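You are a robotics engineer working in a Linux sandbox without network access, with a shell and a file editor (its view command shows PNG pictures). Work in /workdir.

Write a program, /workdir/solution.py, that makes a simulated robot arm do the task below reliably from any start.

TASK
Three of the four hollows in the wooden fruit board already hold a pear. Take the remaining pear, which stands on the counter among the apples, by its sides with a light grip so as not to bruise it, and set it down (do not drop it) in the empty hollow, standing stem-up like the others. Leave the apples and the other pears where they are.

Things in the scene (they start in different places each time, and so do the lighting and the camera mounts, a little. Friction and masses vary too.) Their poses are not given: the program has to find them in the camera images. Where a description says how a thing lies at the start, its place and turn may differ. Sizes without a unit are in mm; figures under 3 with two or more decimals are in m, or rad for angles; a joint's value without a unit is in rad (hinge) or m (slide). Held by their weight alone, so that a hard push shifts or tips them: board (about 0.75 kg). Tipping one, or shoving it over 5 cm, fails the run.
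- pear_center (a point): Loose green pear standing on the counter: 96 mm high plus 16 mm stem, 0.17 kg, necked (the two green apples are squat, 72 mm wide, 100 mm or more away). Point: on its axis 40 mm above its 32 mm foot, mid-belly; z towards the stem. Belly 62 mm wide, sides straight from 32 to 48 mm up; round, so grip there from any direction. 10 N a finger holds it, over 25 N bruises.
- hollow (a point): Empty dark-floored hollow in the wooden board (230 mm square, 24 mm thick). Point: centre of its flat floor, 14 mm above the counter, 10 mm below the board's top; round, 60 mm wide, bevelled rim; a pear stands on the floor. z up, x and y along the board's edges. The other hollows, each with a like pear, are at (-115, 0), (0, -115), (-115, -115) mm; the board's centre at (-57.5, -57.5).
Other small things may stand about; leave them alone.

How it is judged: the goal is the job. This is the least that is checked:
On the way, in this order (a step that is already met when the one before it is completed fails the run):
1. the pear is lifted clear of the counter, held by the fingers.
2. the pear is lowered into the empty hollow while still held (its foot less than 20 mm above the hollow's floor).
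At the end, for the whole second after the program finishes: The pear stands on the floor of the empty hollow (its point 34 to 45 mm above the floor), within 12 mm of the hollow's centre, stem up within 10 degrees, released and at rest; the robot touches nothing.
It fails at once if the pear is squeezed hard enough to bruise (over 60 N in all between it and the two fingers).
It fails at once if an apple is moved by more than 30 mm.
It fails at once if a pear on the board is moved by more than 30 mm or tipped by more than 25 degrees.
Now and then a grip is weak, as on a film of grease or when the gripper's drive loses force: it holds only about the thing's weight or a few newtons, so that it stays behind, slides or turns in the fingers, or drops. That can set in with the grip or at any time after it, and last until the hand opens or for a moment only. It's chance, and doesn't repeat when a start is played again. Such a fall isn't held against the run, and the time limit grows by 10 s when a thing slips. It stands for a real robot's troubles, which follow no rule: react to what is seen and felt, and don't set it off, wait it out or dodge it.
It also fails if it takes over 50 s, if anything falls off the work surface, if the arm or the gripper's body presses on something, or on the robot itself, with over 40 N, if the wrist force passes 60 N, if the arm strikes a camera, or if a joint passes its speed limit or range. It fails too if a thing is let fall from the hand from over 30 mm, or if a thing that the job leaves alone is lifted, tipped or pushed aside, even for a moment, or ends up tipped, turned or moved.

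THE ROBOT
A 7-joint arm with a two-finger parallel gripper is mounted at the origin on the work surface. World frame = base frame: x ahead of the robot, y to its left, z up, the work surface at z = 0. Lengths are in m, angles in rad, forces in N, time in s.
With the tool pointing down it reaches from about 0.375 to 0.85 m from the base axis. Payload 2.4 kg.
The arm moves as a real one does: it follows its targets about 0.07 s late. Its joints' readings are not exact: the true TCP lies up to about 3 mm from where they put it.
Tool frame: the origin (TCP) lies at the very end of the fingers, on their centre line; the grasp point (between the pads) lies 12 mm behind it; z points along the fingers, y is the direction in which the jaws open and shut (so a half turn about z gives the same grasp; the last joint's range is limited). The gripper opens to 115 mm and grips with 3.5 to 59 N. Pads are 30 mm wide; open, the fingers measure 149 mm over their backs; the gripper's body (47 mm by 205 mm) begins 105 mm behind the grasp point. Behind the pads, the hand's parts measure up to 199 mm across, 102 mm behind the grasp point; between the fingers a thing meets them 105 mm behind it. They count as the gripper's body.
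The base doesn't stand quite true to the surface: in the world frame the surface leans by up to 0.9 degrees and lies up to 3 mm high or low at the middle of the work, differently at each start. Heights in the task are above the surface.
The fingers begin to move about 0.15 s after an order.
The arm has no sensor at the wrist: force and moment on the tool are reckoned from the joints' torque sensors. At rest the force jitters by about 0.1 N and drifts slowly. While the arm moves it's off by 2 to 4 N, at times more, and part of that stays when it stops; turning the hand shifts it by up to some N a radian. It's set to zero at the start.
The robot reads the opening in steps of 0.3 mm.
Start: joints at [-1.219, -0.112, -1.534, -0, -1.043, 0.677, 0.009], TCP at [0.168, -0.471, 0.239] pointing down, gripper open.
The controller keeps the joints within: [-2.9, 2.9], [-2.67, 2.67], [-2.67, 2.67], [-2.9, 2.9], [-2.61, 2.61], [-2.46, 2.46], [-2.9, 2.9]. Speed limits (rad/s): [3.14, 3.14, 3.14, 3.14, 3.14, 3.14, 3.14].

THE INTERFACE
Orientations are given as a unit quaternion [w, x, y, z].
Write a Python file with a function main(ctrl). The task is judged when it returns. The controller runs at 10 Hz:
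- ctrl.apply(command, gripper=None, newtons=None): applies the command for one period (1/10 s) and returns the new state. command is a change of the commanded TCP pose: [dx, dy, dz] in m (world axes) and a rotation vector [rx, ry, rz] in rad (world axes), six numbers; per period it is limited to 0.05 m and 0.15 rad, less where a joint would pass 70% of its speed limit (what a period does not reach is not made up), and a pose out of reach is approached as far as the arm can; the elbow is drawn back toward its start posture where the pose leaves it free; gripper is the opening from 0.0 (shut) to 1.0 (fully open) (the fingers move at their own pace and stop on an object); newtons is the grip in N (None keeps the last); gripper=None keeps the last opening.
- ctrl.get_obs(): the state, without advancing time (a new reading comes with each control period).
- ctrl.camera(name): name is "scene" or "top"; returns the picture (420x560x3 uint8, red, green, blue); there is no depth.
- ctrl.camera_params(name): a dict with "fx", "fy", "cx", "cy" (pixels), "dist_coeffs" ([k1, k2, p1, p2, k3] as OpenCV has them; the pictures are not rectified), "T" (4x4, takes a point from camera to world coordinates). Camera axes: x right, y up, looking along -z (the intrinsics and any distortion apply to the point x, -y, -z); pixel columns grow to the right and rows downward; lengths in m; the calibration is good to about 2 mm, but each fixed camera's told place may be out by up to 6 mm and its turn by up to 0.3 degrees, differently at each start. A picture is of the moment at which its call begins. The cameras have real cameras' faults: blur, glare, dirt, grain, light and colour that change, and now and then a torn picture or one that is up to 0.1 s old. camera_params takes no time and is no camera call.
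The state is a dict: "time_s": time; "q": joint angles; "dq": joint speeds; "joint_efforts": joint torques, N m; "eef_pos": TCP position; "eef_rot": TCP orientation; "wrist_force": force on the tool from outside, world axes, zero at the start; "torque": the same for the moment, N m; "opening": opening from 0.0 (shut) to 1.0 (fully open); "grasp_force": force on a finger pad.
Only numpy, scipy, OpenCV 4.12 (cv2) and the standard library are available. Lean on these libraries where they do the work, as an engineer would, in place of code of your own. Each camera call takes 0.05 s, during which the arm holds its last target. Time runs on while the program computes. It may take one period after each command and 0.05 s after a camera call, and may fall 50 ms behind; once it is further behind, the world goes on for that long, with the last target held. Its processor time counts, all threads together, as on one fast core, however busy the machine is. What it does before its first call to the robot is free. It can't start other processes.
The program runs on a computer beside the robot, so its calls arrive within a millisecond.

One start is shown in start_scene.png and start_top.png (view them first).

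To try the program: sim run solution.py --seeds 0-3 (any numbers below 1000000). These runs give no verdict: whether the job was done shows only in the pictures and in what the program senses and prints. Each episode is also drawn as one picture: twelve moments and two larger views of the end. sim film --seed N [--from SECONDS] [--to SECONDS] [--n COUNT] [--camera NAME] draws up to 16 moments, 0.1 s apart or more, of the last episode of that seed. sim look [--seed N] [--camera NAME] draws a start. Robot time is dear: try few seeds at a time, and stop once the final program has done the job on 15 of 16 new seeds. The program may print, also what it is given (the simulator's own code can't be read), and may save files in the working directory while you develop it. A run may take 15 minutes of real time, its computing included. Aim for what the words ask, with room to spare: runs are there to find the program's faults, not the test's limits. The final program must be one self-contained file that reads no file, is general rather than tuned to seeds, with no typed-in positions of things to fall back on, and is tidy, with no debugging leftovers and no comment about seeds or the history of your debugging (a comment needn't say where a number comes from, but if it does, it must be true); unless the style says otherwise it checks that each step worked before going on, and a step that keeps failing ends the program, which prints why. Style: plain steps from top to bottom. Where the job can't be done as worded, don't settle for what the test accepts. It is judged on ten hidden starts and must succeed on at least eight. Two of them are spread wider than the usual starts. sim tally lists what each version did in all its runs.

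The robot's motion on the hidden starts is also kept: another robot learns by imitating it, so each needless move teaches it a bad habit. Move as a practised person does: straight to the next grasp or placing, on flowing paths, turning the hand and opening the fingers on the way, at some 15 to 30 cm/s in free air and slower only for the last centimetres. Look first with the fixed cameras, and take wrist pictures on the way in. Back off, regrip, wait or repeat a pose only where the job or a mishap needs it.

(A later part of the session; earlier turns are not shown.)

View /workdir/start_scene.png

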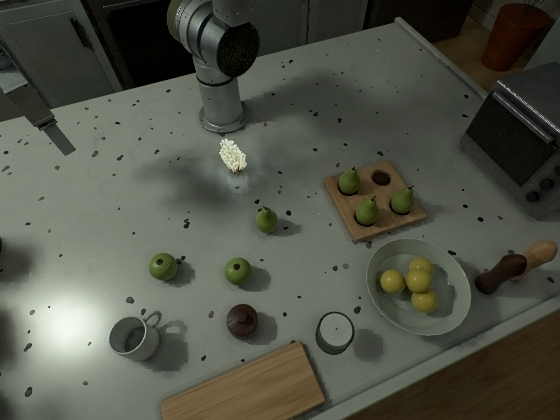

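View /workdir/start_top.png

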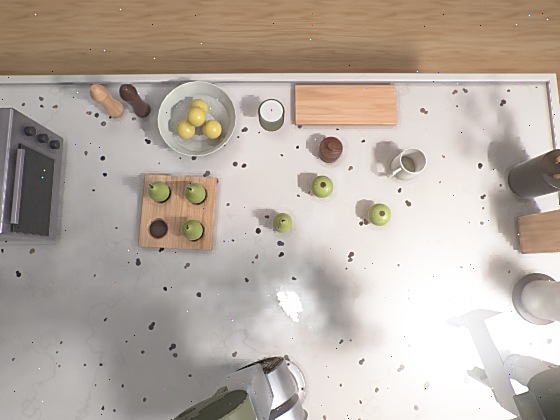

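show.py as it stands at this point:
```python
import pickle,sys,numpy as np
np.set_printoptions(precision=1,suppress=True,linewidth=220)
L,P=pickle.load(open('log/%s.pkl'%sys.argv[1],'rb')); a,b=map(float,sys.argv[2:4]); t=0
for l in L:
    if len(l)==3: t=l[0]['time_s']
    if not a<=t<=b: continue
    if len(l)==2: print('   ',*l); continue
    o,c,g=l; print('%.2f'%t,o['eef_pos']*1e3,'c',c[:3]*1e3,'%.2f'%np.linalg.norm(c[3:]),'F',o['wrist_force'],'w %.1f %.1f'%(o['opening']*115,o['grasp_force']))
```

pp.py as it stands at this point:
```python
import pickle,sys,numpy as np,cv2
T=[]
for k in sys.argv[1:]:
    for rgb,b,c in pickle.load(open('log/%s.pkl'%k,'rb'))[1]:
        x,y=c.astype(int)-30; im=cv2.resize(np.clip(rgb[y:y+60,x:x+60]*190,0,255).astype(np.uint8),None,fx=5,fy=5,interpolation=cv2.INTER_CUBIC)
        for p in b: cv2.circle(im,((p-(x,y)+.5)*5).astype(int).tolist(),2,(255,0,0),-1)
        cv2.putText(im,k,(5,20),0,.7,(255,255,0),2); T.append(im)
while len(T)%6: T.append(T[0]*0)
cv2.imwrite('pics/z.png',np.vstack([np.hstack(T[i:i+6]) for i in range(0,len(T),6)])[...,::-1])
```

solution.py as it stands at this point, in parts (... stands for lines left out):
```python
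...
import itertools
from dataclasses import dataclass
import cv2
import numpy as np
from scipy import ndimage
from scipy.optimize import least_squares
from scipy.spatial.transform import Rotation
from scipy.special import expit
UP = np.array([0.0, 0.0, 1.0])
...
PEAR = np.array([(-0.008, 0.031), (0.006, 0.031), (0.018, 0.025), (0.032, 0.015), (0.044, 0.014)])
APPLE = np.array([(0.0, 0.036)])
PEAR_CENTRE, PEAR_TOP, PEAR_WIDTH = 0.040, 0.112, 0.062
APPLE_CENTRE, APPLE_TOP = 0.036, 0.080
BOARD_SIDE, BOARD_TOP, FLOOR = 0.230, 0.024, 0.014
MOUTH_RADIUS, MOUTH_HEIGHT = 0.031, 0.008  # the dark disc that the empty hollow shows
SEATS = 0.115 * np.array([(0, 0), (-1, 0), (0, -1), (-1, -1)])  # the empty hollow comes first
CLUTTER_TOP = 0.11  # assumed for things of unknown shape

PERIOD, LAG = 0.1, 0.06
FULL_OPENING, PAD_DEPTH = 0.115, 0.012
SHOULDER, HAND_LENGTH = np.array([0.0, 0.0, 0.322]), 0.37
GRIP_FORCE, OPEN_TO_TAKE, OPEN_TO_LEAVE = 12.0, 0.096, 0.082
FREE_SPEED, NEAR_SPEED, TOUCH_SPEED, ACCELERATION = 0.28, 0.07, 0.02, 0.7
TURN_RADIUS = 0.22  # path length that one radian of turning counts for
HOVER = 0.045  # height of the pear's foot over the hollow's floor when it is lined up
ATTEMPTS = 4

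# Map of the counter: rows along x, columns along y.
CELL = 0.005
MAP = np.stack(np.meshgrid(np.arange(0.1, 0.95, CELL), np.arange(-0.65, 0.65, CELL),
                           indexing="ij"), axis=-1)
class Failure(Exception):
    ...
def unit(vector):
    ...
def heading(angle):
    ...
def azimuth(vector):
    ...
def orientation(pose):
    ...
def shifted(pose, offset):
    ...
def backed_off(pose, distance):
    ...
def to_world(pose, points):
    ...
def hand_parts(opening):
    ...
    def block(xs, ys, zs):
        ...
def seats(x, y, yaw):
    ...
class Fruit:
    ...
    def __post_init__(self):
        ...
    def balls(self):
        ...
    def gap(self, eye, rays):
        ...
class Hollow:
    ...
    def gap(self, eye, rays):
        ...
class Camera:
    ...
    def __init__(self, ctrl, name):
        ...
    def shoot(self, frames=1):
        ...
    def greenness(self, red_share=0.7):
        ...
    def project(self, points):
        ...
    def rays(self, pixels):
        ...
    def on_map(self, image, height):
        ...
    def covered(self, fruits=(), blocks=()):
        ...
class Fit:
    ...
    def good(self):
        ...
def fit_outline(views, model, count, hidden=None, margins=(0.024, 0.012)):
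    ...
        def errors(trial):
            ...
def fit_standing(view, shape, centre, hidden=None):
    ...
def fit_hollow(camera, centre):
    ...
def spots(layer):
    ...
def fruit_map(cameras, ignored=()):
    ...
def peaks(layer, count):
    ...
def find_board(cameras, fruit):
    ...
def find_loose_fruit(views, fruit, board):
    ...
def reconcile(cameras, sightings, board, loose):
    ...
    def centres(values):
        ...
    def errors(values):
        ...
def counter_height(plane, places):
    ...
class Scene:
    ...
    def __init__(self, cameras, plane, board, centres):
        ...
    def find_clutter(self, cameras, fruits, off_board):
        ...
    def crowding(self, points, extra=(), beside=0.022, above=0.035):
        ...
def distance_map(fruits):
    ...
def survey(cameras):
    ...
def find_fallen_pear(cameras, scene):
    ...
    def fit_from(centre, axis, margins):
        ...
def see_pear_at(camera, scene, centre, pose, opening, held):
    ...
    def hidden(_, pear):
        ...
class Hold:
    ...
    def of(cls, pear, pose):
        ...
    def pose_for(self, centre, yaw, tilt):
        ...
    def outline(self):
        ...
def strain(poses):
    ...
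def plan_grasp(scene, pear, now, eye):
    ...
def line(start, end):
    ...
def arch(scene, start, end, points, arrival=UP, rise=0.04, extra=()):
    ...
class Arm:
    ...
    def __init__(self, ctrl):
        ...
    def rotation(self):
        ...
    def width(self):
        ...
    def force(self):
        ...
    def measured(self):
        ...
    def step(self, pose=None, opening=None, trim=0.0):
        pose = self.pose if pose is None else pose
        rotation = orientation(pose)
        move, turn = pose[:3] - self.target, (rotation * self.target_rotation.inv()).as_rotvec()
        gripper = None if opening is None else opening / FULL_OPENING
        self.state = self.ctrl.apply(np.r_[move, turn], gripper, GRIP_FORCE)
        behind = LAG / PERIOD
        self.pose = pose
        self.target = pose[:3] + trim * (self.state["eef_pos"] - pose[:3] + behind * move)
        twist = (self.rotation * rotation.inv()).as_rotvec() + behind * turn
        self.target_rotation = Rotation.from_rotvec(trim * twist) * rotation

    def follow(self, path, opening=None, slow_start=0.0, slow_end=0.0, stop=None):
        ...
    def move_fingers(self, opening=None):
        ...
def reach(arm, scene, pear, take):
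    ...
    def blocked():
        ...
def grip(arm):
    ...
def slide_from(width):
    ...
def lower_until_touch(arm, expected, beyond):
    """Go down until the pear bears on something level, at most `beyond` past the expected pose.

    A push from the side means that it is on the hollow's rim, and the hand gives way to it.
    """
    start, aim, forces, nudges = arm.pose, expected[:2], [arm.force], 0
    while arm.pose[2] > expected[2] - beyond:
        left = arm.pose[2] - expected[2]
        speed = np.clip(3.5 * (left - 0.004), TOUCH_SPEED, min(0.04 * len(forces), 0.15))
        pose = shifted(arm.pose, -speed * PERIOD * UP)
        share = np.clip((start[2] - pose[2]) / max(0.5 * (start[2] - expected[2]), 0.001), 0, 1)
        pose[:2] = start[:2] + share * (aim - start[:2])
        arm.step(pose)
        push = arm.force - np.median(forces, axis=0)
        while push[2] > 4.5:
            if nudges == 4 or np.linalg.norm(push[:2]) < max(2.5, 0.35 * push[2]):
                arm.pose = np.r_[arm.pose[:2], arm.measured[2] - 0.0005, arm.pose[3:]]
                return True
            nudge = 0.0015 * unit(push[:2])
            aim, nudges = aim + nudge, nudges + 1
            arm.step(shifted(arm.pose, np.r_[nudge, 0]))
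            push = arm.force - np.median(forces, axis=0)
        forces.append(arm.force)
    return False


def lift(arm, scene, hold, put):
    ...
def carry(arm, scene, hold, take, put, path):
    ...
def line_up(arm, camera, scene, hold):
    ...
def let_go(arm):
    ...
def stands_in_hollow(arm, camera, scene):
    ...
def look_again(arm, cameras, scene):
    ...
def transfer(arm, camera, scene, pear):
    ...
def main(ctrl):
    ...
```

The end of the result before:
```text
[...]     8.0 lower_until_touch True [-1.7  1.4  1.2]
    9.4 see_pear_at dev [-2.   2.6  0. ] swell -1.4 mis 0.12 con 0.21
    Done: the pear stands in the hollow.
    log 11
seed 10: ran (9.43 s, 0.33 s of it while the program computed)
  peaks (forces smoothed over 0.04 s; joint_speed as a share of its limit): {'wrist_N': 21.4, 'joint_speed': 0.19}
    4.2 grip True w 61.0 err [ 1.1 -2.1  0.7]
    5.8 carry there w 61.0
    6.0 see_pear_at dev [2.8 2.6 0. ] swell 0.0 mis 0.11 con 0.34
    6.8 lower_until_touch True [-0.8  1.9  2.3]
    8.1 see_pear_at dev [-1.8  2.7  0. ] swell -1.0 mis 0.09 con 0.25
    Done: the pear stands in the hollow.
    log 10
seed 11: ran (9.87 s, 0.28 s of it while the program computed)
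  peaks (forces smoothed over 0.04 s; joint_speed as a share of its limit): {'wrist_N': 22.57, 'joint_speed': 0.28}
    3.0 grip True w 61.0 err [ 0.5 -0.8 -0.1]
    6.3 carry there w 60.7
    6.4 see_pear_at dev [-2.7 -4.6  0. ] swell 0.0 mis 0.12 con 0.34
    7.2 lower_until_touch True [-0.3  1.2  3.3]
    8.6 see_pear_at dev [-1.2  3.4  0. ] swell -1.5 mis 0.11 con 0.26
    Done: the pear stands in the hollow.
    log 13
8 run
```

```bash
cd /workdir; python3 - <<'E'
s=open('solution.py').read()
s=s.replace("0.28, 0.07, 0.02, 0.7","0.28, 0.07, 0.015, 0.7")
s=s.replace('''        pose[:2] = start[:2] + share * (aim - start[:2])
        arm.step(pose)
''','''        pose[:2] = start[:2] + share * (aim - start[:2])
        arm.step(pose, trim=0.25 * (left < 0.012))
''')
s=s.replace('''        self.target = pose[:3] + trim * (self.state["eef_pos"] - pose[:3] + behind * move)
''','''        self.target = pose[:3] + trim * (self.state["eef_pos"] - pose[:3] + behind * move)
''')
open('solution.py','w').write(s)
E
cat > mk.sh <<'E'
cat solution.py hooks.py > dev.py
cat >> dev.py <<F
def FAULT(s,g,n):
    if s.n or s.c.get_obs()['grasp_force']>10: s.n+=1
    if s.n==$1: return 0.064/.115,n
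    if s.n==$1+$2: return 0.,n
    return g,n
F
E
sh mk.sh 11 3; sim run dev.py --seeds 2,7,16,19 | grep -v -e printed
```

```text
seed 2: ran (19.92 s, 0.47 s of it while the program computed)
  peaks (forces smoothed over 0.04 s; joint_speed as a share of its limit): {'wrist_N': 5.45, 'joint_speed': 0.7}
    0.5 plan_grasp [ 387.  -371.2   23.8] [48.  0.] [489.3 235.   42.1] [48.  0.] axis [0. 0. 1.]
    3.0 grip True w 60.7 err [-0.2 -0.6 -0.5]
    5.2 carry dropped w 0.3
    Attempt 1: the pear slipped from the fingers.
    7.8 find_fallen_pear [ 371.9 -228.8   31.7] [-68.9 -64.1 -33.8]
    8.3 find_fallen_pear [ 372.1 -228.9   31.8] [-68.8 -64.5 -33.2]
    8.3 plan_grasp [ 380.6 -221.    25.6] [133.2 -54.7] [482.8 242.3  47.2] [42.  54.7] axis [-0.7 -0.6 -0.3]
    12.1 grip True w 60.0 err [ 1.6  3.9 -0. ]
    15.4 carry there w 60.0
    15.5 see_pear_at dev [750.2  83.    0. ] swell 667.5 mis 0.12 con 0.16
    15.6 see_pear_at dev [470.    2.3   0. ] swell 404.1 mis 0.11 con 0.16
    The held pear is hard to see; placing it as it was gripped.
    17.3 lower_until_touch False [ 0.   0.1 -6.8]
    18.6 see_pear_at dev [ 5.3 -1.   0. ] swell 0.5 mis 0.13 con 0.22
    Done: the pear stands in the hollow.
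    log 15
seed 7: ran (18.68 s, 0.48 s of it while the program computed)
  peaks (forces smoothed over 0.04 s; joint_speed as a share of its limit): {'wrist_N': 5.43, 'joint_speed': 0.62}
    0.5 plan_grasp [ 364.4 -288.4   25.4] [48.  0.] [477.2 158.9  42.9] [48.  0.] axis [0. 0. 1.]
    3.1 grip True w 60.7 err [-0.4 -1.4 -0.6]
    5.3 carry dropped w 0.3
    Attempt 1: the pear slipped from the fingers.
    7.5 find_fallen_pear [382.2   7.2  35.4] [-27.7  90.7 -31.8]
    8.0 find_fallen_pear [382.4   7.   35.9] [-28.   89.4 -35. ]
    8.0 plan_grasp [385.9  -4.2  29.7] [ 17.4 -55.2] [470.6 166.2  48.1] [42.  55.2] axis [-0.3  0.9 -0.3]
    11.7 grip True w 60.4 err [-0.4 -4.5 -1.1]
    14.2 carry there w 60.4
    14.3 see_pear_at dev [-4.2 -1.   0. ] swell 1.4 mis 0.09 con 0.28
    16.0 lower_until_touch False [-0.1  0.2 -6.8]
    17.4 see_pear_at dev [ 3.9 -0.1  0. ] swell -1.1 mis 0.09 con 0.30
    Done: the pear stands in the hollow.
    log 14
seed 16: ran (19.52 s, 0.52 s of it while the program computed)
  peaks (forces smoothed over 0.04 s; joint_speed as a share of its limit): {'wrist_N': 5.26, 'joint_speed': 0.38}
    0.5 plan_grasp [ 433.6 -212.6   26.4] [42.  0.] [568.5 253.1  39.5] [42.  0.] axis [0. 0. 1.]
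    3.4 grip True w 61.0 err [ 0.2 -0.2 -1.1]
    5.6 carry dropped w 0.3
    Attempt 1: the pear slipped from the fingers.
    8.0 find_fallen_pear [575.1  90.5  34.7] [ 46.3  82.2 -33. ]
    8.5 find_fallen_pear [574.9  90.8  34.3] [ 46.7  83.  -30.7]
    8.5 plan_grasp [569.3  80.7  27.9] [150.6  53.9] [564.6 262.   44.5] [204.  -53.9] axis [ 0.5  0.8 -0.3]
    12.4 grip True w 60.7 err [ 0.  -2.8  5.3]
    15.1 carry there w 60.7
    15.3 see_pear_at dev [-1.1  1.9  0. ] swell 0.5 mis 0.08 con 0.21
    16.9 lower_until_touch True [-1.5  0.7 -5.6]
    18.2 see_pear_at dev [ 2.3 -1.2  0. ] swell -1.7 mis 0.11 con 0.19
    Done: the pear stands in the hollow.
    log 17
seed 19: ran (19.69 s, 0.49 s of it while the program computed)
  peaks (forces smoothed over 0.04 s; joint_speed as a share of its limit): {'wrist_N': 6.19, 'joint_speed': 0.58}
    0.5 plan_grasp [453.4 -89.3  25.9] [54.  0.] [387.7 214.6  41.8] [54.  0.] axis [0. 0. 1.]
    3.8 grip True w 61.3 err [ 0.8 -1.1 -0.4]
    6.0 carry dropped w 0.3
    Attempt 1: the pear slipped from the fingers.
    8.6 find_fallen_pear [433.2  16.2  33.8] [ 89.5 -20.4 -39.8]
    9.1 find_fallen_pear [433.2  16.3  34.2] [ 89.6 -20.7 -39.3]
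    9.1 plan_grasp [421.6  18.9  28.3] [77.  56.6] [382.7 223.2  47.2] [210.  -56.6] axis [ 0.9 -0.2 -0.4]
    12.0 grip True w 60.4 err [-1.3  0.2  4.6]
    15.2 carry there w 60.4
    15.3 see_pear_at dev [-6.4 10.6  0. ] swell -1.6 mis 0.08 con 0.19
    17.0 lower_until_touch False [-2.2  0.6 -6.2]
    18.4 see_pear_at dev [ 3.  -1.9  0. ] swell -1.0 mis 0.10 con 0.23
    Done: the pear stands in the hollow.
    log 16
seed 2 drawn, picture: /workdir/pics/film_42_2.png
seed 7 drawn, picture: /workdir/pics/film_42_7.png
seed 16 drawn, picture: /workdir/pics/film_42_16.png
seed 19 drawn, picture: /workdir/pics/film_42_19.png
4 run
```

View /workdir/pics/film_42_2.png

```bash
cd /workdir; python3 show.py 15 3.8 19; python3 - <<'E'
s=open('pp.py').read().replace("for p in b: cv2","for p in b.clip(-1e3,1e3): cv2"); open('pp.py','w').write(s)
E
python3 pp.py 15 14 17 16
```

View /workdir/pics/z.png

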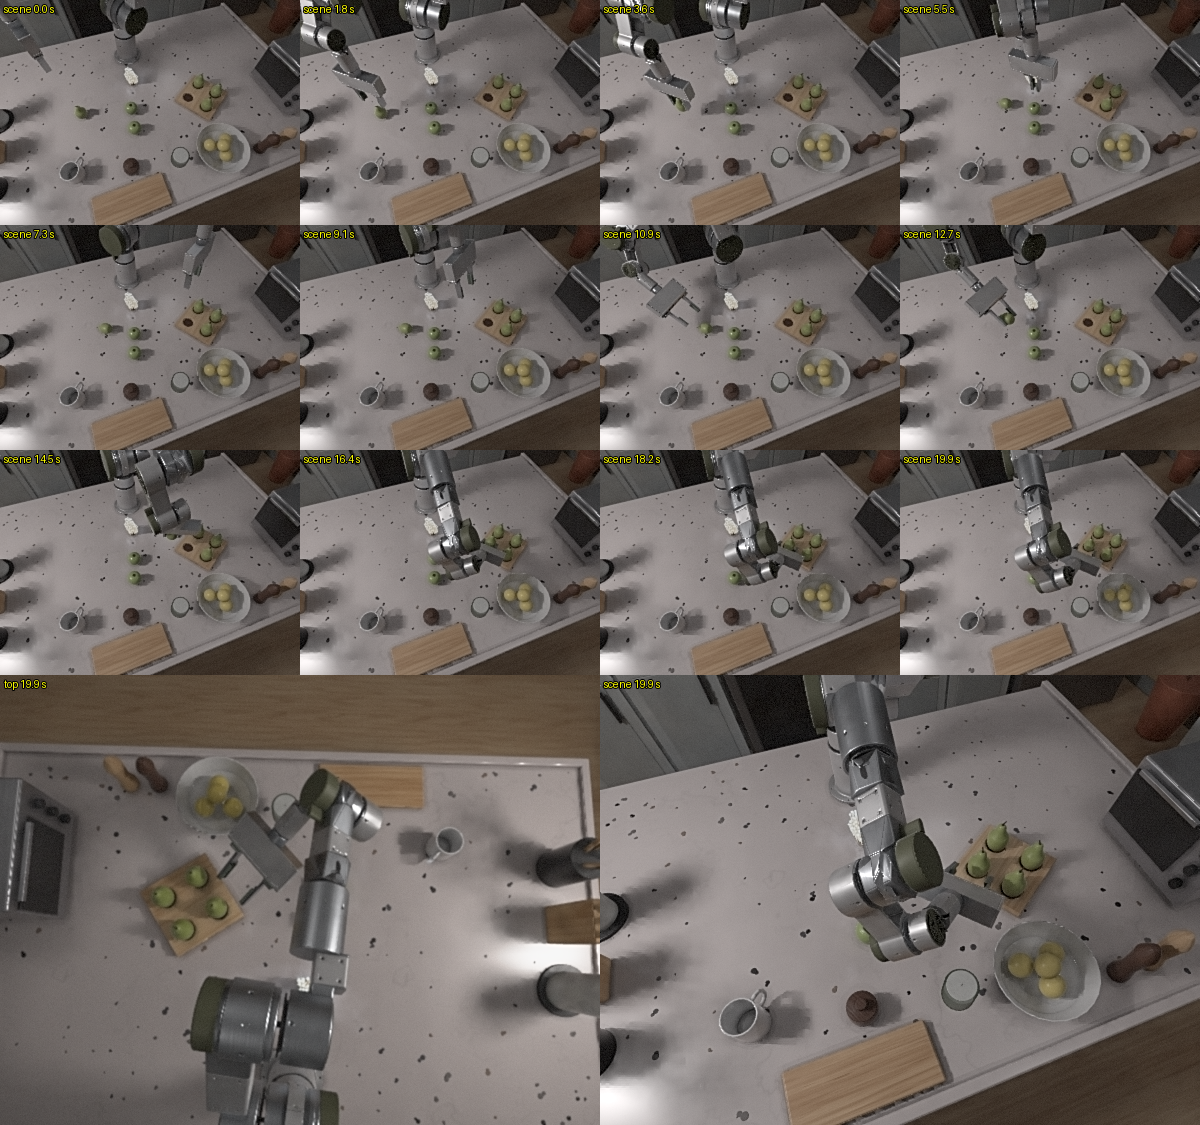

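```text
3.80 [ 402.6 -300.9  127.1] c [ 3.5 26.4  8.3] 0.00 F [-0.4 -0.2 -0.7] w 60.7 12.0
3.90 [ 405.9 -273.7  134.2] c [ 3.9 26.6  6.5] 0.00 F [ 0.2 -0.7 -1.6] w 60.7 12.0
4.00 [ 410.1 -247.   140.3] c [ 4.1 26.7  5.1] 0.00 F [ 1.2 -0.8 -2.4] w 60.7 12.0
4.10 [ 414.5 -219.7  145. ] c [ 4.2 26.9  4. ] 0.00 F [ 1.1 -1.3 -2.9] w 60.7 12.0
4.20 [ 418.9 -192.7  148.9] c [ 4.2 26.9  3. ] 0.00 F [-1.7  1.2  0.5] w 62.6 0.0
4.30 [ 423.6 -165.7  152. ] c [ 4.2 26.9  2.1] 0.00 F [ 1.1 -1.1 -0.5] w 63.9 0.0
4.40 [ 427.7 -138.4  153.8] c [ 4.2 26.9  1.4] 0.00 F [2.4 0.5 0.4] w 63.9 0.0
4.50 [ 432.  -111.2  154.9] c [ 4.3 26.9  0.7] 0.00 F [-1.8  1.5 -0.3] w 61.3 0.0
4.60 [436.5 -84.1 155.5] c [ 4.3 26.8  0.2] 0.00 F [ 0.9 -1.5 -1. ] w 50.7 0.0
4.70 [439.9 -62.7 155.5] c [-0.2 -0.1 -0.2] 0.00 F [1.6 4.4 0.5] w 38.5 0.0
4.80 [438.5 -64.5 154.1] c [0. 0. 0.] 0.00 F [ 1.7 -0.4 -1.2] w 26.0 0.0
4.90 [437.4 -65.1 153.2] c [0. 0. 0.] 0.00 F [ 1.8 -1.5 -0.1] w 13.8 0.0
5.00 [436.6 -64.3 152.3] c [0. 0. 0.] 0.00 F [ 1.2  1.  -1. ] w 2.6 0.0
5.10 [436.  -64.4 151.3] c [0. 0. 0.] 0.00 F [ 1.6  1.  -1. ] w 0.3 0.0
5.20 [435.3 -64.8 150.1] c [0. 0. 0.] 0.00 F [0.9 0.  0.1] w 0.3 0.0
    carry dropped w 0.3
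5.30 [434.9 -64.8 149.8] c [-0.1  0.3  3.5] 0.00 F [0.8 0.1 0.2] w 0.3 0.0
5.40 [431.1 -63.7 151.3] c [-0.3  1.5  9.9] 0.01 F [-0.1  0.3 -1. ] w 3.2 0.0
5.50 [430.5 -60.9 162.3] c [-1.3  6.2 14.7] 0.02 F [-0.2 -1.2 -2.3] w 13.8 0.0
5.60 [431.9 -52.6 180.8] c [-2.8 13.5 15.2] 0.05 F [ 1.8 -2.2 -1.6] w 26.0 0.0
5.70 [430.  -36.7 197.5] c [-3.1 18.  13.1] 0.07 F [ 1.4 -1.6  0.9] w 38.5 0.0
5.80 [426.9 -17.4 209.8] c [-3.6 19.1  8.7] 0.08 F [-0.4 -0.7  0. ] w 50.7 0.0
5.90 [423.    2.3 217.4] c [-3.9 19.5  5.9] 0.08 F [-1.7  2.  -0.3] w 63.3 0.0
6.00 [418.8  21.9 222.5] c [-3.9 19.7  4.2] 0.08 F [ 0.5  0.4 -0.4] w 75.5 0.0
6.10 [414.8  41.7 226.2] c [-3.9 20.   3. ] 0.08 F [ 0.2  0.4 -1.3] w 88.0 0.0
6.20 [410.8  61.8 228.8] c [-4.  20.1  2. ] 0.08 F [ 1.6 -0.4 -0.3] w 95.0 0.0
6.30 [406.7  81.9 230.4] c [-4.  20.2  1.2] 0.08 F [ 1.4 -1.8 -0.7] w 96.0 0.0
6.40 [402.5 102.1 231.5] c [-4.  20.3  0.5] 0.08 F [0.2 0.8 0.2] w 96.0 0.0
6.50 [397.8 122.2 233.3] c [-4.  20.3 -0.1] 0.08 F [-1.3 -0.4 -0.4] w 96.0 0.0
6.60 [392.9 142.1 233.6] c [-3.9 20.4 -0.8] 0.08 F [-1.7  0.4 -0.4] w 96.0 0.0
6.70 [388.9 162.4 232.4] c [-3.8 20.5 -1.4] 0.08 F [ 0.6 -0.  -1.3] w 96.0 0.0
6.80 [385.1 182.9 230.8] c [-3.8 20.5 -1.6] 0.08 F [ 0.5  0.3 -1. ] w 96.0 0.0
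6.90 [381.2 203.3 229. ] c [-3.9 20.5 -1.9] 0.08 F [-1.7  0.6 -1.8] w 96.0 0.0
7.00 [377.3 223.7 227. ] c [-3.9 20.5 -2.2] 0.08 F [-1.2 -0.7  0.4] w 96.0 0.0
7.10 [373.4 243.4 224.6] c [-3.4 17.7 -2.2] 0.07 F [-2.   1.4 -0.2] w 96.0 0.0
7.20 [370.2 259.4 222.2] c [-2.4 12.5 -1.7] 0.05 F [-4.1  3.  -0.9] w 96.0 0.0
7.30 [369.  270.2 220.2] c [-1.3  7.4 -1. ] 0.03 F [-1.1  1.6 -0.4] w 96.0 0.0
7.40 [368.4 275.4 218.5] c [-0.5  2.4 -0.2] 0.01 F [-0.9  3.8 -0.6] w 96.0 0.0
    find_fallen_pear [ 371.9 -228.8   31.7] [-68.9 -64.1 -33.8]
    find_fallen_pear [ 372.1 -228.9   31.8] [-68.8 -64.5 -33.2]
    plan_grasp [ 380.6 -221.    25.6] [133.2 -54.7] [482.8 242.3  47.2] [42.  54.7] axis [-0.7 -0.6 -0.3]
8.37 [369.2 276.5 217.8] c [-0.1 -3.3 -0.1] 0.01 F [-1.6  2.1 -0.5] w 96.0 0.0
8.47 [370.8 273.1 217.2] c [-0.  -9.3 -1.3] 0.02 F [ 0.9  3.8 -0.9] w 96.0 0.0
8.57 [370.6 260.8 215.7] c [ -0.  -15.6  -2.2] 0.03 F [-1.8  4.  -1.3] w 96.0 0.0
8.67 [371.4 241.6 214. ] c [ -0.1 -21.9  -3.1] 0.04 F [-0.   4.9 -0. ] w 96.0 0.0
8.77 [370.8 217.5 211.5] c [ -1.  -26.   -3.4] 0.04 F [-1.7  3.3 -1. ] w 96.0 0.0
8.87 [369.4 190.6 209. ] c [ -0.9 -25.9  -3.6] 0.04 F [-1.4  4.   0.7] w 96.0 0.0
8.97 [368.4 164.6 205.8] c [ -0.9 -25.7  -3.8] 0.04 F [-1.5  3.2 -0.3] w 96.0 0.0
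9.07 [367.2 138.6 202.1] c [ -1.1 -25.7  -3.9] 0.04 F [-2.3  4.4 -0.5] w 96.0 0.0
9.17 [365.8 112.6 198.2] c [ -1.3 -25.7  -4. ] 0.04 F [-1.6  1.2 -0. ] w 96.0 0.0
9.27 [364.2  86.6 194.2] c [ -1.5 -25.7  -4. ] 0.04 F [-1.2  3.3  0.1] w 96.0 0.0
9.37 [362.3  60.5 190.1] c [ -1.8 -25.6  -4. ] 0.04 F [-3.2  4.   0.3] w 96.0 0.0
9.47 [361.6  33.7 186.1] c [ -2.2 -25.5  -4. ] 0.04 F [-1.5  3.5 -0.7] w 96.0 0.0
9.57 [359.2   7.  181.8] c [ -2.9 -25.3  -4.1] 0.04 F [-3.2  2.5  0.6] w 96.0 0.0
9.67 [356.  -19.4 178.4] c [ -3.3 -25.1  -4.2] 0.04 F [-1.9  3.5  0.4] w 96.0 0.0
9.77 [350.8 -44.  173.4] c [ -3.7 -24.9  -4.5] 0.04 F [-3.1  2.3  0.2] w 96.0 0.0
9.87 [346.5 -68.7 167.6] c [ -3.7 -25.   -4.5] 0.04 F [-0.9  1.5  0.7] w 96.0 0.0
9.97 [340.7 -91.2 159.8] c [ -4.1 -25.   -4.5] 0.04 F [-1.8  1.3  0.2] w 96.0 0.0
10.07 [ 336.9 -116.4  155.3] c [ -4.1 -25.4  -4.3] 0.04 F [-0.9  2.2 -0.9] w 96.0 0.0
10.17 [ 332.5 -141.4  150.7] c [ -4.6 -25.1  -4.8] 0.04 F [-1.2  1.9 -0.2] w 96.0 0.0
10.27 [ 327.8 -166.1  145.5] c [ -4.9 -24.8  -5.5] 0.04 F [-0.8  3.  -1.1] w 96.0 0.0
10.37 [ 322.8 -190.5  139.4] c [ -5.  -24.5  -6.4] 0.04 F [-2.4  0.4 -0. ] w 96.0 0.0
10.47 [ 317.9 -214.7  132.5] c [ -4.9 -24.   -7.6] 0.05 F [-3.7  1.6 -1. ] w 96.0 0.0
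10.57 [ 313.3 -238.4  124. ] c [ -4.1 -23.1  -9.5] 0.05 F [-2.1  1.2 -0.3] w 96.0 0.0
10.67 [ 309.9 -260.6  112.6] c [ -1.5 -18.1 -11.3] 0.05 F [-2.2  2.3  1.2] w 96.0 0.0
10.77 [ 309.7 -275.8   99.2] c [  3.2  -8.5 -12.3] 0.03 F [-3.3 -0.4  0.3] w 96.0 0.0
10.87 [ 314.6 -279.9   86.1] c [  9.5   4.4 -12.4] 0.01 F [-3.5 -2.2 -2.2] w 96.0 0.0
10.97 [ 325.5 -274.2   76. ] c [ 14.3  13.2 -12.9] 0.00 F [-3.3 -1.7  0.4] w 96.0 0.0
11.07 [ 342.5 -259.7   65.3] c [ 15.7  15.  -14.7] 0.00 F [-1.7  0.4  1.2] w 96.0 0.0
11.17 [ 356.6 -243.8   52.3] c [ 11.4  11.2 -11.6] 0.00 F [-1.8  2.2  0.3] w 96.0 0.0
11.27 [ 367.2 -234.3   42.2] c [ 7.2  6.8 -7.6] 0.00 F [-1.4  2.   0.7] w 96.0 0.0
11.37 [ 373.7 -227.4   35.7] c [ 4.1  4.  -4.7] 0.00 F [-3.4  1.  -0.1] w 96.0 0.0
11.47 [ 377.8 -224.1   31.2] c [ 3.6  3.4 -4.1] 0.00 F [-3.2 -0.4  0.7] w 96.0 0.0
11.57 [ 380.9 -220.3   27.8] c [ 1.8  1.7 -2.2] 0.00 F [-3.3  1.4 -0.6] w 96.0 0.0
11.67 [ 382.  -219.2   25.9] c [-0.3 -0.3 -0.2] 0.00 F [-2.   1.2 -0.4] w 96.0 0.0
11.77 [ 382.1 -220.7   25.1] c [0. 0. 0.] 0.00 F [-1.2  0.5  0.9] w 93.4 0.0
11.87 [ 382.  -218.7   25.5] c [0. 0. 0.] 0.00 F [-1.5  1.4  0.7] w 82.5 0.0
11.97 [ 382.1 -217.9   25.5] c [0. 0. 0.] 0.00 F [-1.3  0.6  1. ] w 70.3 0.0
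12.07 [ 382.1 -217.1   25.5] c [0. 0. 0.] 0.00 F [-0.3 -0.2  0.8] w 60.0 12.0
    grip True w 60.0 err [ 1.6  3.9 -0. ]
12.17 [ 382.  -216.9   25.7] c [0.  0.  3.5] 0.00 F [-1.   0.  -2.5] w 60.0 12.0
12.27 [ 381.9 -214.8   29.8] c [0.  0.  8.9] 0.00 F [-2.3  0.6 -4.9] w 60.0 12.0
12.37 [ 382.7 -215.9   41.9] c [ 0.1  0.6 16.3] 0.00 F [-2.4  2.4 -4.2] w 60.0 12.0
12.47 [ 384.  -218.3   61.3] c [ 1.2  5.6 21.2] 0.03 F [-2.2 -1.3 -5.1] w 60.0 12.0
12.57 [ 384.8 -213.3   83. ] c [ 2.2 12.4 19.9] 0.07 F [-3.6 -3.  -5.3] w 60.0 12.0
12.67 [ 387.3 -198.1  103.8] c [ 3.1 16.  14.4] 0.08 F [-2.8 -0.8 -1.6] w 60.0 12.0
12.77 [ 390.3 -180.5  117.7] c [ 3.4 16.7 10.4] 0.09 F [-2.6  0.5 -2.5] w 60.0 12.0
12.87 [ 393.4 -162.4  127.3] c [ 3.6 17.   7.8] 0.09 F [-2.2  0.4 -2.9] w 60.0 12.0
12.97 [ 396.6 -144.4  134.4] c [ 3.8 17.   6.3] 0.09 F [-2.6  1.3 -2.5] w 60.0 12.0
13.07 [ 400.  -126.6  140.5] c [ 3.9 17.   5.1] 0.09 F [-1.3  1.3 -0.6] w 60.0 12.0
13.17 [ 401.  -107.8  141.1] c [ 4.  17.1  4. ] 0.10 F [-2.4  2.1 -1. ] w 60.0 12.0
13.27 [403.1 -92.8 143.1] c [ 4.6 16.9  4.1] 0.10 F [-1.9  1.7 -1.8] w 60.0 12.0
13.37 [405.5 -78.1 147.3] c [ 4.9 17.6  3.6] 0.10 F [-1.7  1.  -1. ] w 60.0 12.0
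13.47 [409.3 -63.2 149.8] c [ 5.2 18.1  2.8] 0.10 F [-2.3  1.4 -2.8] w 60.0 12.0
13.57 [414.2 -45.7 152.7] c [ 5.2 18.7  2.2] 0.10 F [-1.5  1.7 -3.2] w 60.0 12.0
13.67 [419.5 -26.6 154.7] c [ 5.  18.7  1.5] 0.10 F [ 0.3  1.6 -2.3] w 60.0 12.0
13.77 [424.4  -8.2 155.6] c [ 4.8 18.4  0.9] 0.10 F [ 0.8  1.7 -3. ] w 60.0 12.0
13.87 [429.    9.7 156. ] c [ 4.6 18.4  0.4] 0.10 F [-0.7  2.7 -2.9] w 60.0 12.0
13.97 [433.9  25.1 156.1] c [ 4.5 18.4 -0.1] 0.10 F [-0.9  1.8 -3.6] w 60.0 12.0
14.07 [438.8  43.5 155.7] c [ 4.3 18.8 -0.6] 0.10 F [ 0.3  1.4 -2.8] w 60.0 12.0
14.17 [443.3  62.  154.8] c [ 4.1 18.7 -1.1] 0.10 F [ 2.4  0.  -2.6] w 60.0 12.0
14.27 [447.7  80.6 153.4] c [ 4.  18.5 -1.6] 0.10 F [-0.1 -0.3 -4.1] w 60.0 12.0
14.37 [451.6 101.4 151.5] c [ 3.9 18.4 -2.1] 0.10 F [ 0.8 -0.6 -2.1] w 60.0 12.0
14.47 [455.8 119.3 148.9] c [ 4.  17.8 -2.7] 0.10 F [ 1.7  0.3 -3.6] w 60.0 12.0
14.57 [459.9 137.  145.8] c [ 3.9 17.8 -3.3] 0.10 F [ 0.3  1.3 -1.8] w 60.0 12.0
14.67 [464.  154.5 142. ] c [ 3.8 17.7 -4. ] 0.10 F [ 0.2 -0.2 -3.8] w 60.0 12.0
14.77 [468.  172.  137.5] c [ 3.8 17.6 -4.9] 0.10 F [-0.3  1.3 -3.6] w 60.0 12.0
14.87 [471.9 189.4 131.9] c [ 3.7 17.5 -6.3] 0.09 F [ 1.  -0.5 -1.9] w 60.0 12.0
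14.97 [475.8 206.5 124.9] c [ 3.6 17.1 -8.1] 0.09 F [ 1.   1.2 -1.7] w 60.0 12.0
15.07 [479.2 221.8 115.6] c [ 2.8 13.7 -9.4] 0.07 F [-0.9  2.  -4.5] w 60.0 12.0
15.17 [483.8 233.  106.7] c [ 1.7  8.4 -9.6] 0.04 F [-0.3 -1.  -4.2] w 60.0 12.0
15.27 [484.  239.1  97.8] c [ 0.   2.9 -7.7] 0.01 F [ 0.9 -1.2 -5.7] w 60.0 12.0
15.37 [483.5 241.2  92. ] c [-0.2  0.7 -3.3] 0.00 F [ 1.4  0.8 -4.2] w 60.0 12.0
    carry there w 60.0
15.47 [484.6 241.9  91.2] c [-0.1  0.1  0. ] 0.00 F [ 0.8  0.3 -1. ] w 60.0 12.0
    see_pear_at dev [750.2  83.    0. ] swell 667.5 mis 0.12 con 0.16
    see_pear_at dev [470.    2.3   0. ] swell 404.1 mis 0.11 con 0.16
15.67 [485.2 241.8  90. ] c [ 0.  0. -4.] 0.00 F [ 0.   1.1 -1.8] w 60.0 12.0
15.77 [486.6 242.1  87.1] c [ 0.  0. -8.] 0.00 F [ 0.6  1.6 -1.2] w 60.0 12.0
15.87 [486.2 242.3  77.4] c [  0.    0.  -10.2] 0.00 F [ 0.7  1.6 -1.4] w 60.0 12.0
15.97 [485.  241.4  65.8] c [ 0.   0.  -6.6] 0.00 F [ 0.6 -0.3 -2.6] w 60.0 12.0
16.07 [484.7 240.9  59.6] c [ 0.   0.  -4.3] 0.00 F [-0.7  0.3 -2.7] w 60.0 12.0
16.17 [485.7 240.6  56.6] c [ 0.   0.  -2.8] 0.00 F [ 0.6 -0.  -2.7] w 60.0 12.0
16.27 [485.9 240.2  54.3] c [-0.7  0.4 -2. ] 0.00 F [ 1.9 -1.1 -3.8] w 60.0 12.0
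16.37 [484.9 241.1  52.7] c [-0.7  0.5 -1.6] 0.00 F [ 1.3 -0.1 -3.7] w 60.0 12.0
16.47 [483.9 242.2  51. ] c [-0.4  0.2 -1.7] 0.00 F [ 1.9  0.  -3.4] w 60.0 12.0
16.57 [483.4 242.5  49.2] c [-0.2  0.  -1.6] 0.00 F [ 1.2  0.6 -2.8] w 60.0 12.0
16.67 [483.1 242.6  47.5] c [-0.1 -0.  -1.5] 0.00 F [ 1.   0.1 -3.6] w 60.0 12.0
16.77 [483.  242.5  45.9] c [-0.1 -0.1 -1.5] 0.00 F [ 0.4 -1.1 -3.5] w 60.0 12.0
16.87 [482.9 242.5  44.4] c [-0.  -0.1 -1.5] 0.00 F [-0.1 -1.1 -3.6] w 60.0 12.0
16.97 [482.9 242.5  42.9] c [-0.  -0.  -1.5] 0.00 F [ 0.4 -1.2 -3.2] w 60.0 12.0
17.07 [482.8 242.4  41.4] c [-0.  -0.  -1.5] 0.00 F [ 0.5 -0.7 -4.2] w 60.0 12.0
17.17 [482.8 242.4  39.9] c [-0.  -0.  -1.5] 0.00 F [-0.5 -0.3 -4.2] w 60.0 12.0
17.27 [482.8 242.4  38.4] c [-0.  -0.  -1.5] 0.00 F [ 0.1 -0.3 -4.2] w 60.0 12.0
    lower_until_touch False [ 0.   0.1 -6.8]
17.37 [482.6 242.4  37.2] c [-0. -0.  0.] 0.00 F [-0.2  0.3 -3.8] w 60.0 12.0
17.47 [482.4 242.5  37.8] c [0. 0. 0.] 0.00 F [ 0.2  0.8 -2.2] w 62.9 0.0
17.57 [482.7 242.4  37.5] c [0. 0. 0.] 0.00 F [ 0.3 -0.  -3. ] w 73.5 0.0
17.67 [482.9 242.5  37.3] c [0. 0. 0.] 0.00 F [ 0.6 -0.1 -2.5] w 80.9 0.0
17.77 [483.  242.5  37.1] c [0. 0. 0.] 0.00 F [ 0.4  0.1 -2.4] w 81.9 0.0
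17.87 [483.  242.4  37. ] c [ 1.9 -2.1  2. ] 0.00 F [ 0.5  0.2 -2.6] w 81.9 0.0
17.97 [482.  241.1  39.7] c [ 4.1 -4.6  4.4] 0.00 F [ 0.   0.9 -2.4] w 81.9 0.0
18.07 [488.5 235.8  46.1] c [ 7.3 -8.1  7.7] 0.00 F [-0.7  1.5 -0.7] w 81.9 0.0
18.17 [498.9 224.9  55.6] c [ 11.1 -12.3  11.8] 0.00 F [ 0.9  1.8 -1.6] w 81.9 0.0
18.27 [511.3 211.2  68.3] c [ 13.3 -14.9  13.9] 0.00 F [ 0.4  1.5 -2.3] w 81.9 0.0
18.37 [524.4 196.5  81.3] c [  9.7 -10.9  10.2] 0.00 F [-1.6  0.9 -1.1] w 81.9 0.0
18.47 [532.9 186.8  89.9] c [ 5.6 -6.3  6. ] 0.00 F [-0.4  0.1 -2. ] w 81.9 0.0
18.57 [536.8 182.1  94.2] c [ 1.7 -2.   2. ] 0.00 F [ 0.4  1.  -3.1] w 81.9 0.0
    see_pear_at dev [ 5.3 -1.   0. ] swell 0.5 mis 0.13 con 0.22
```

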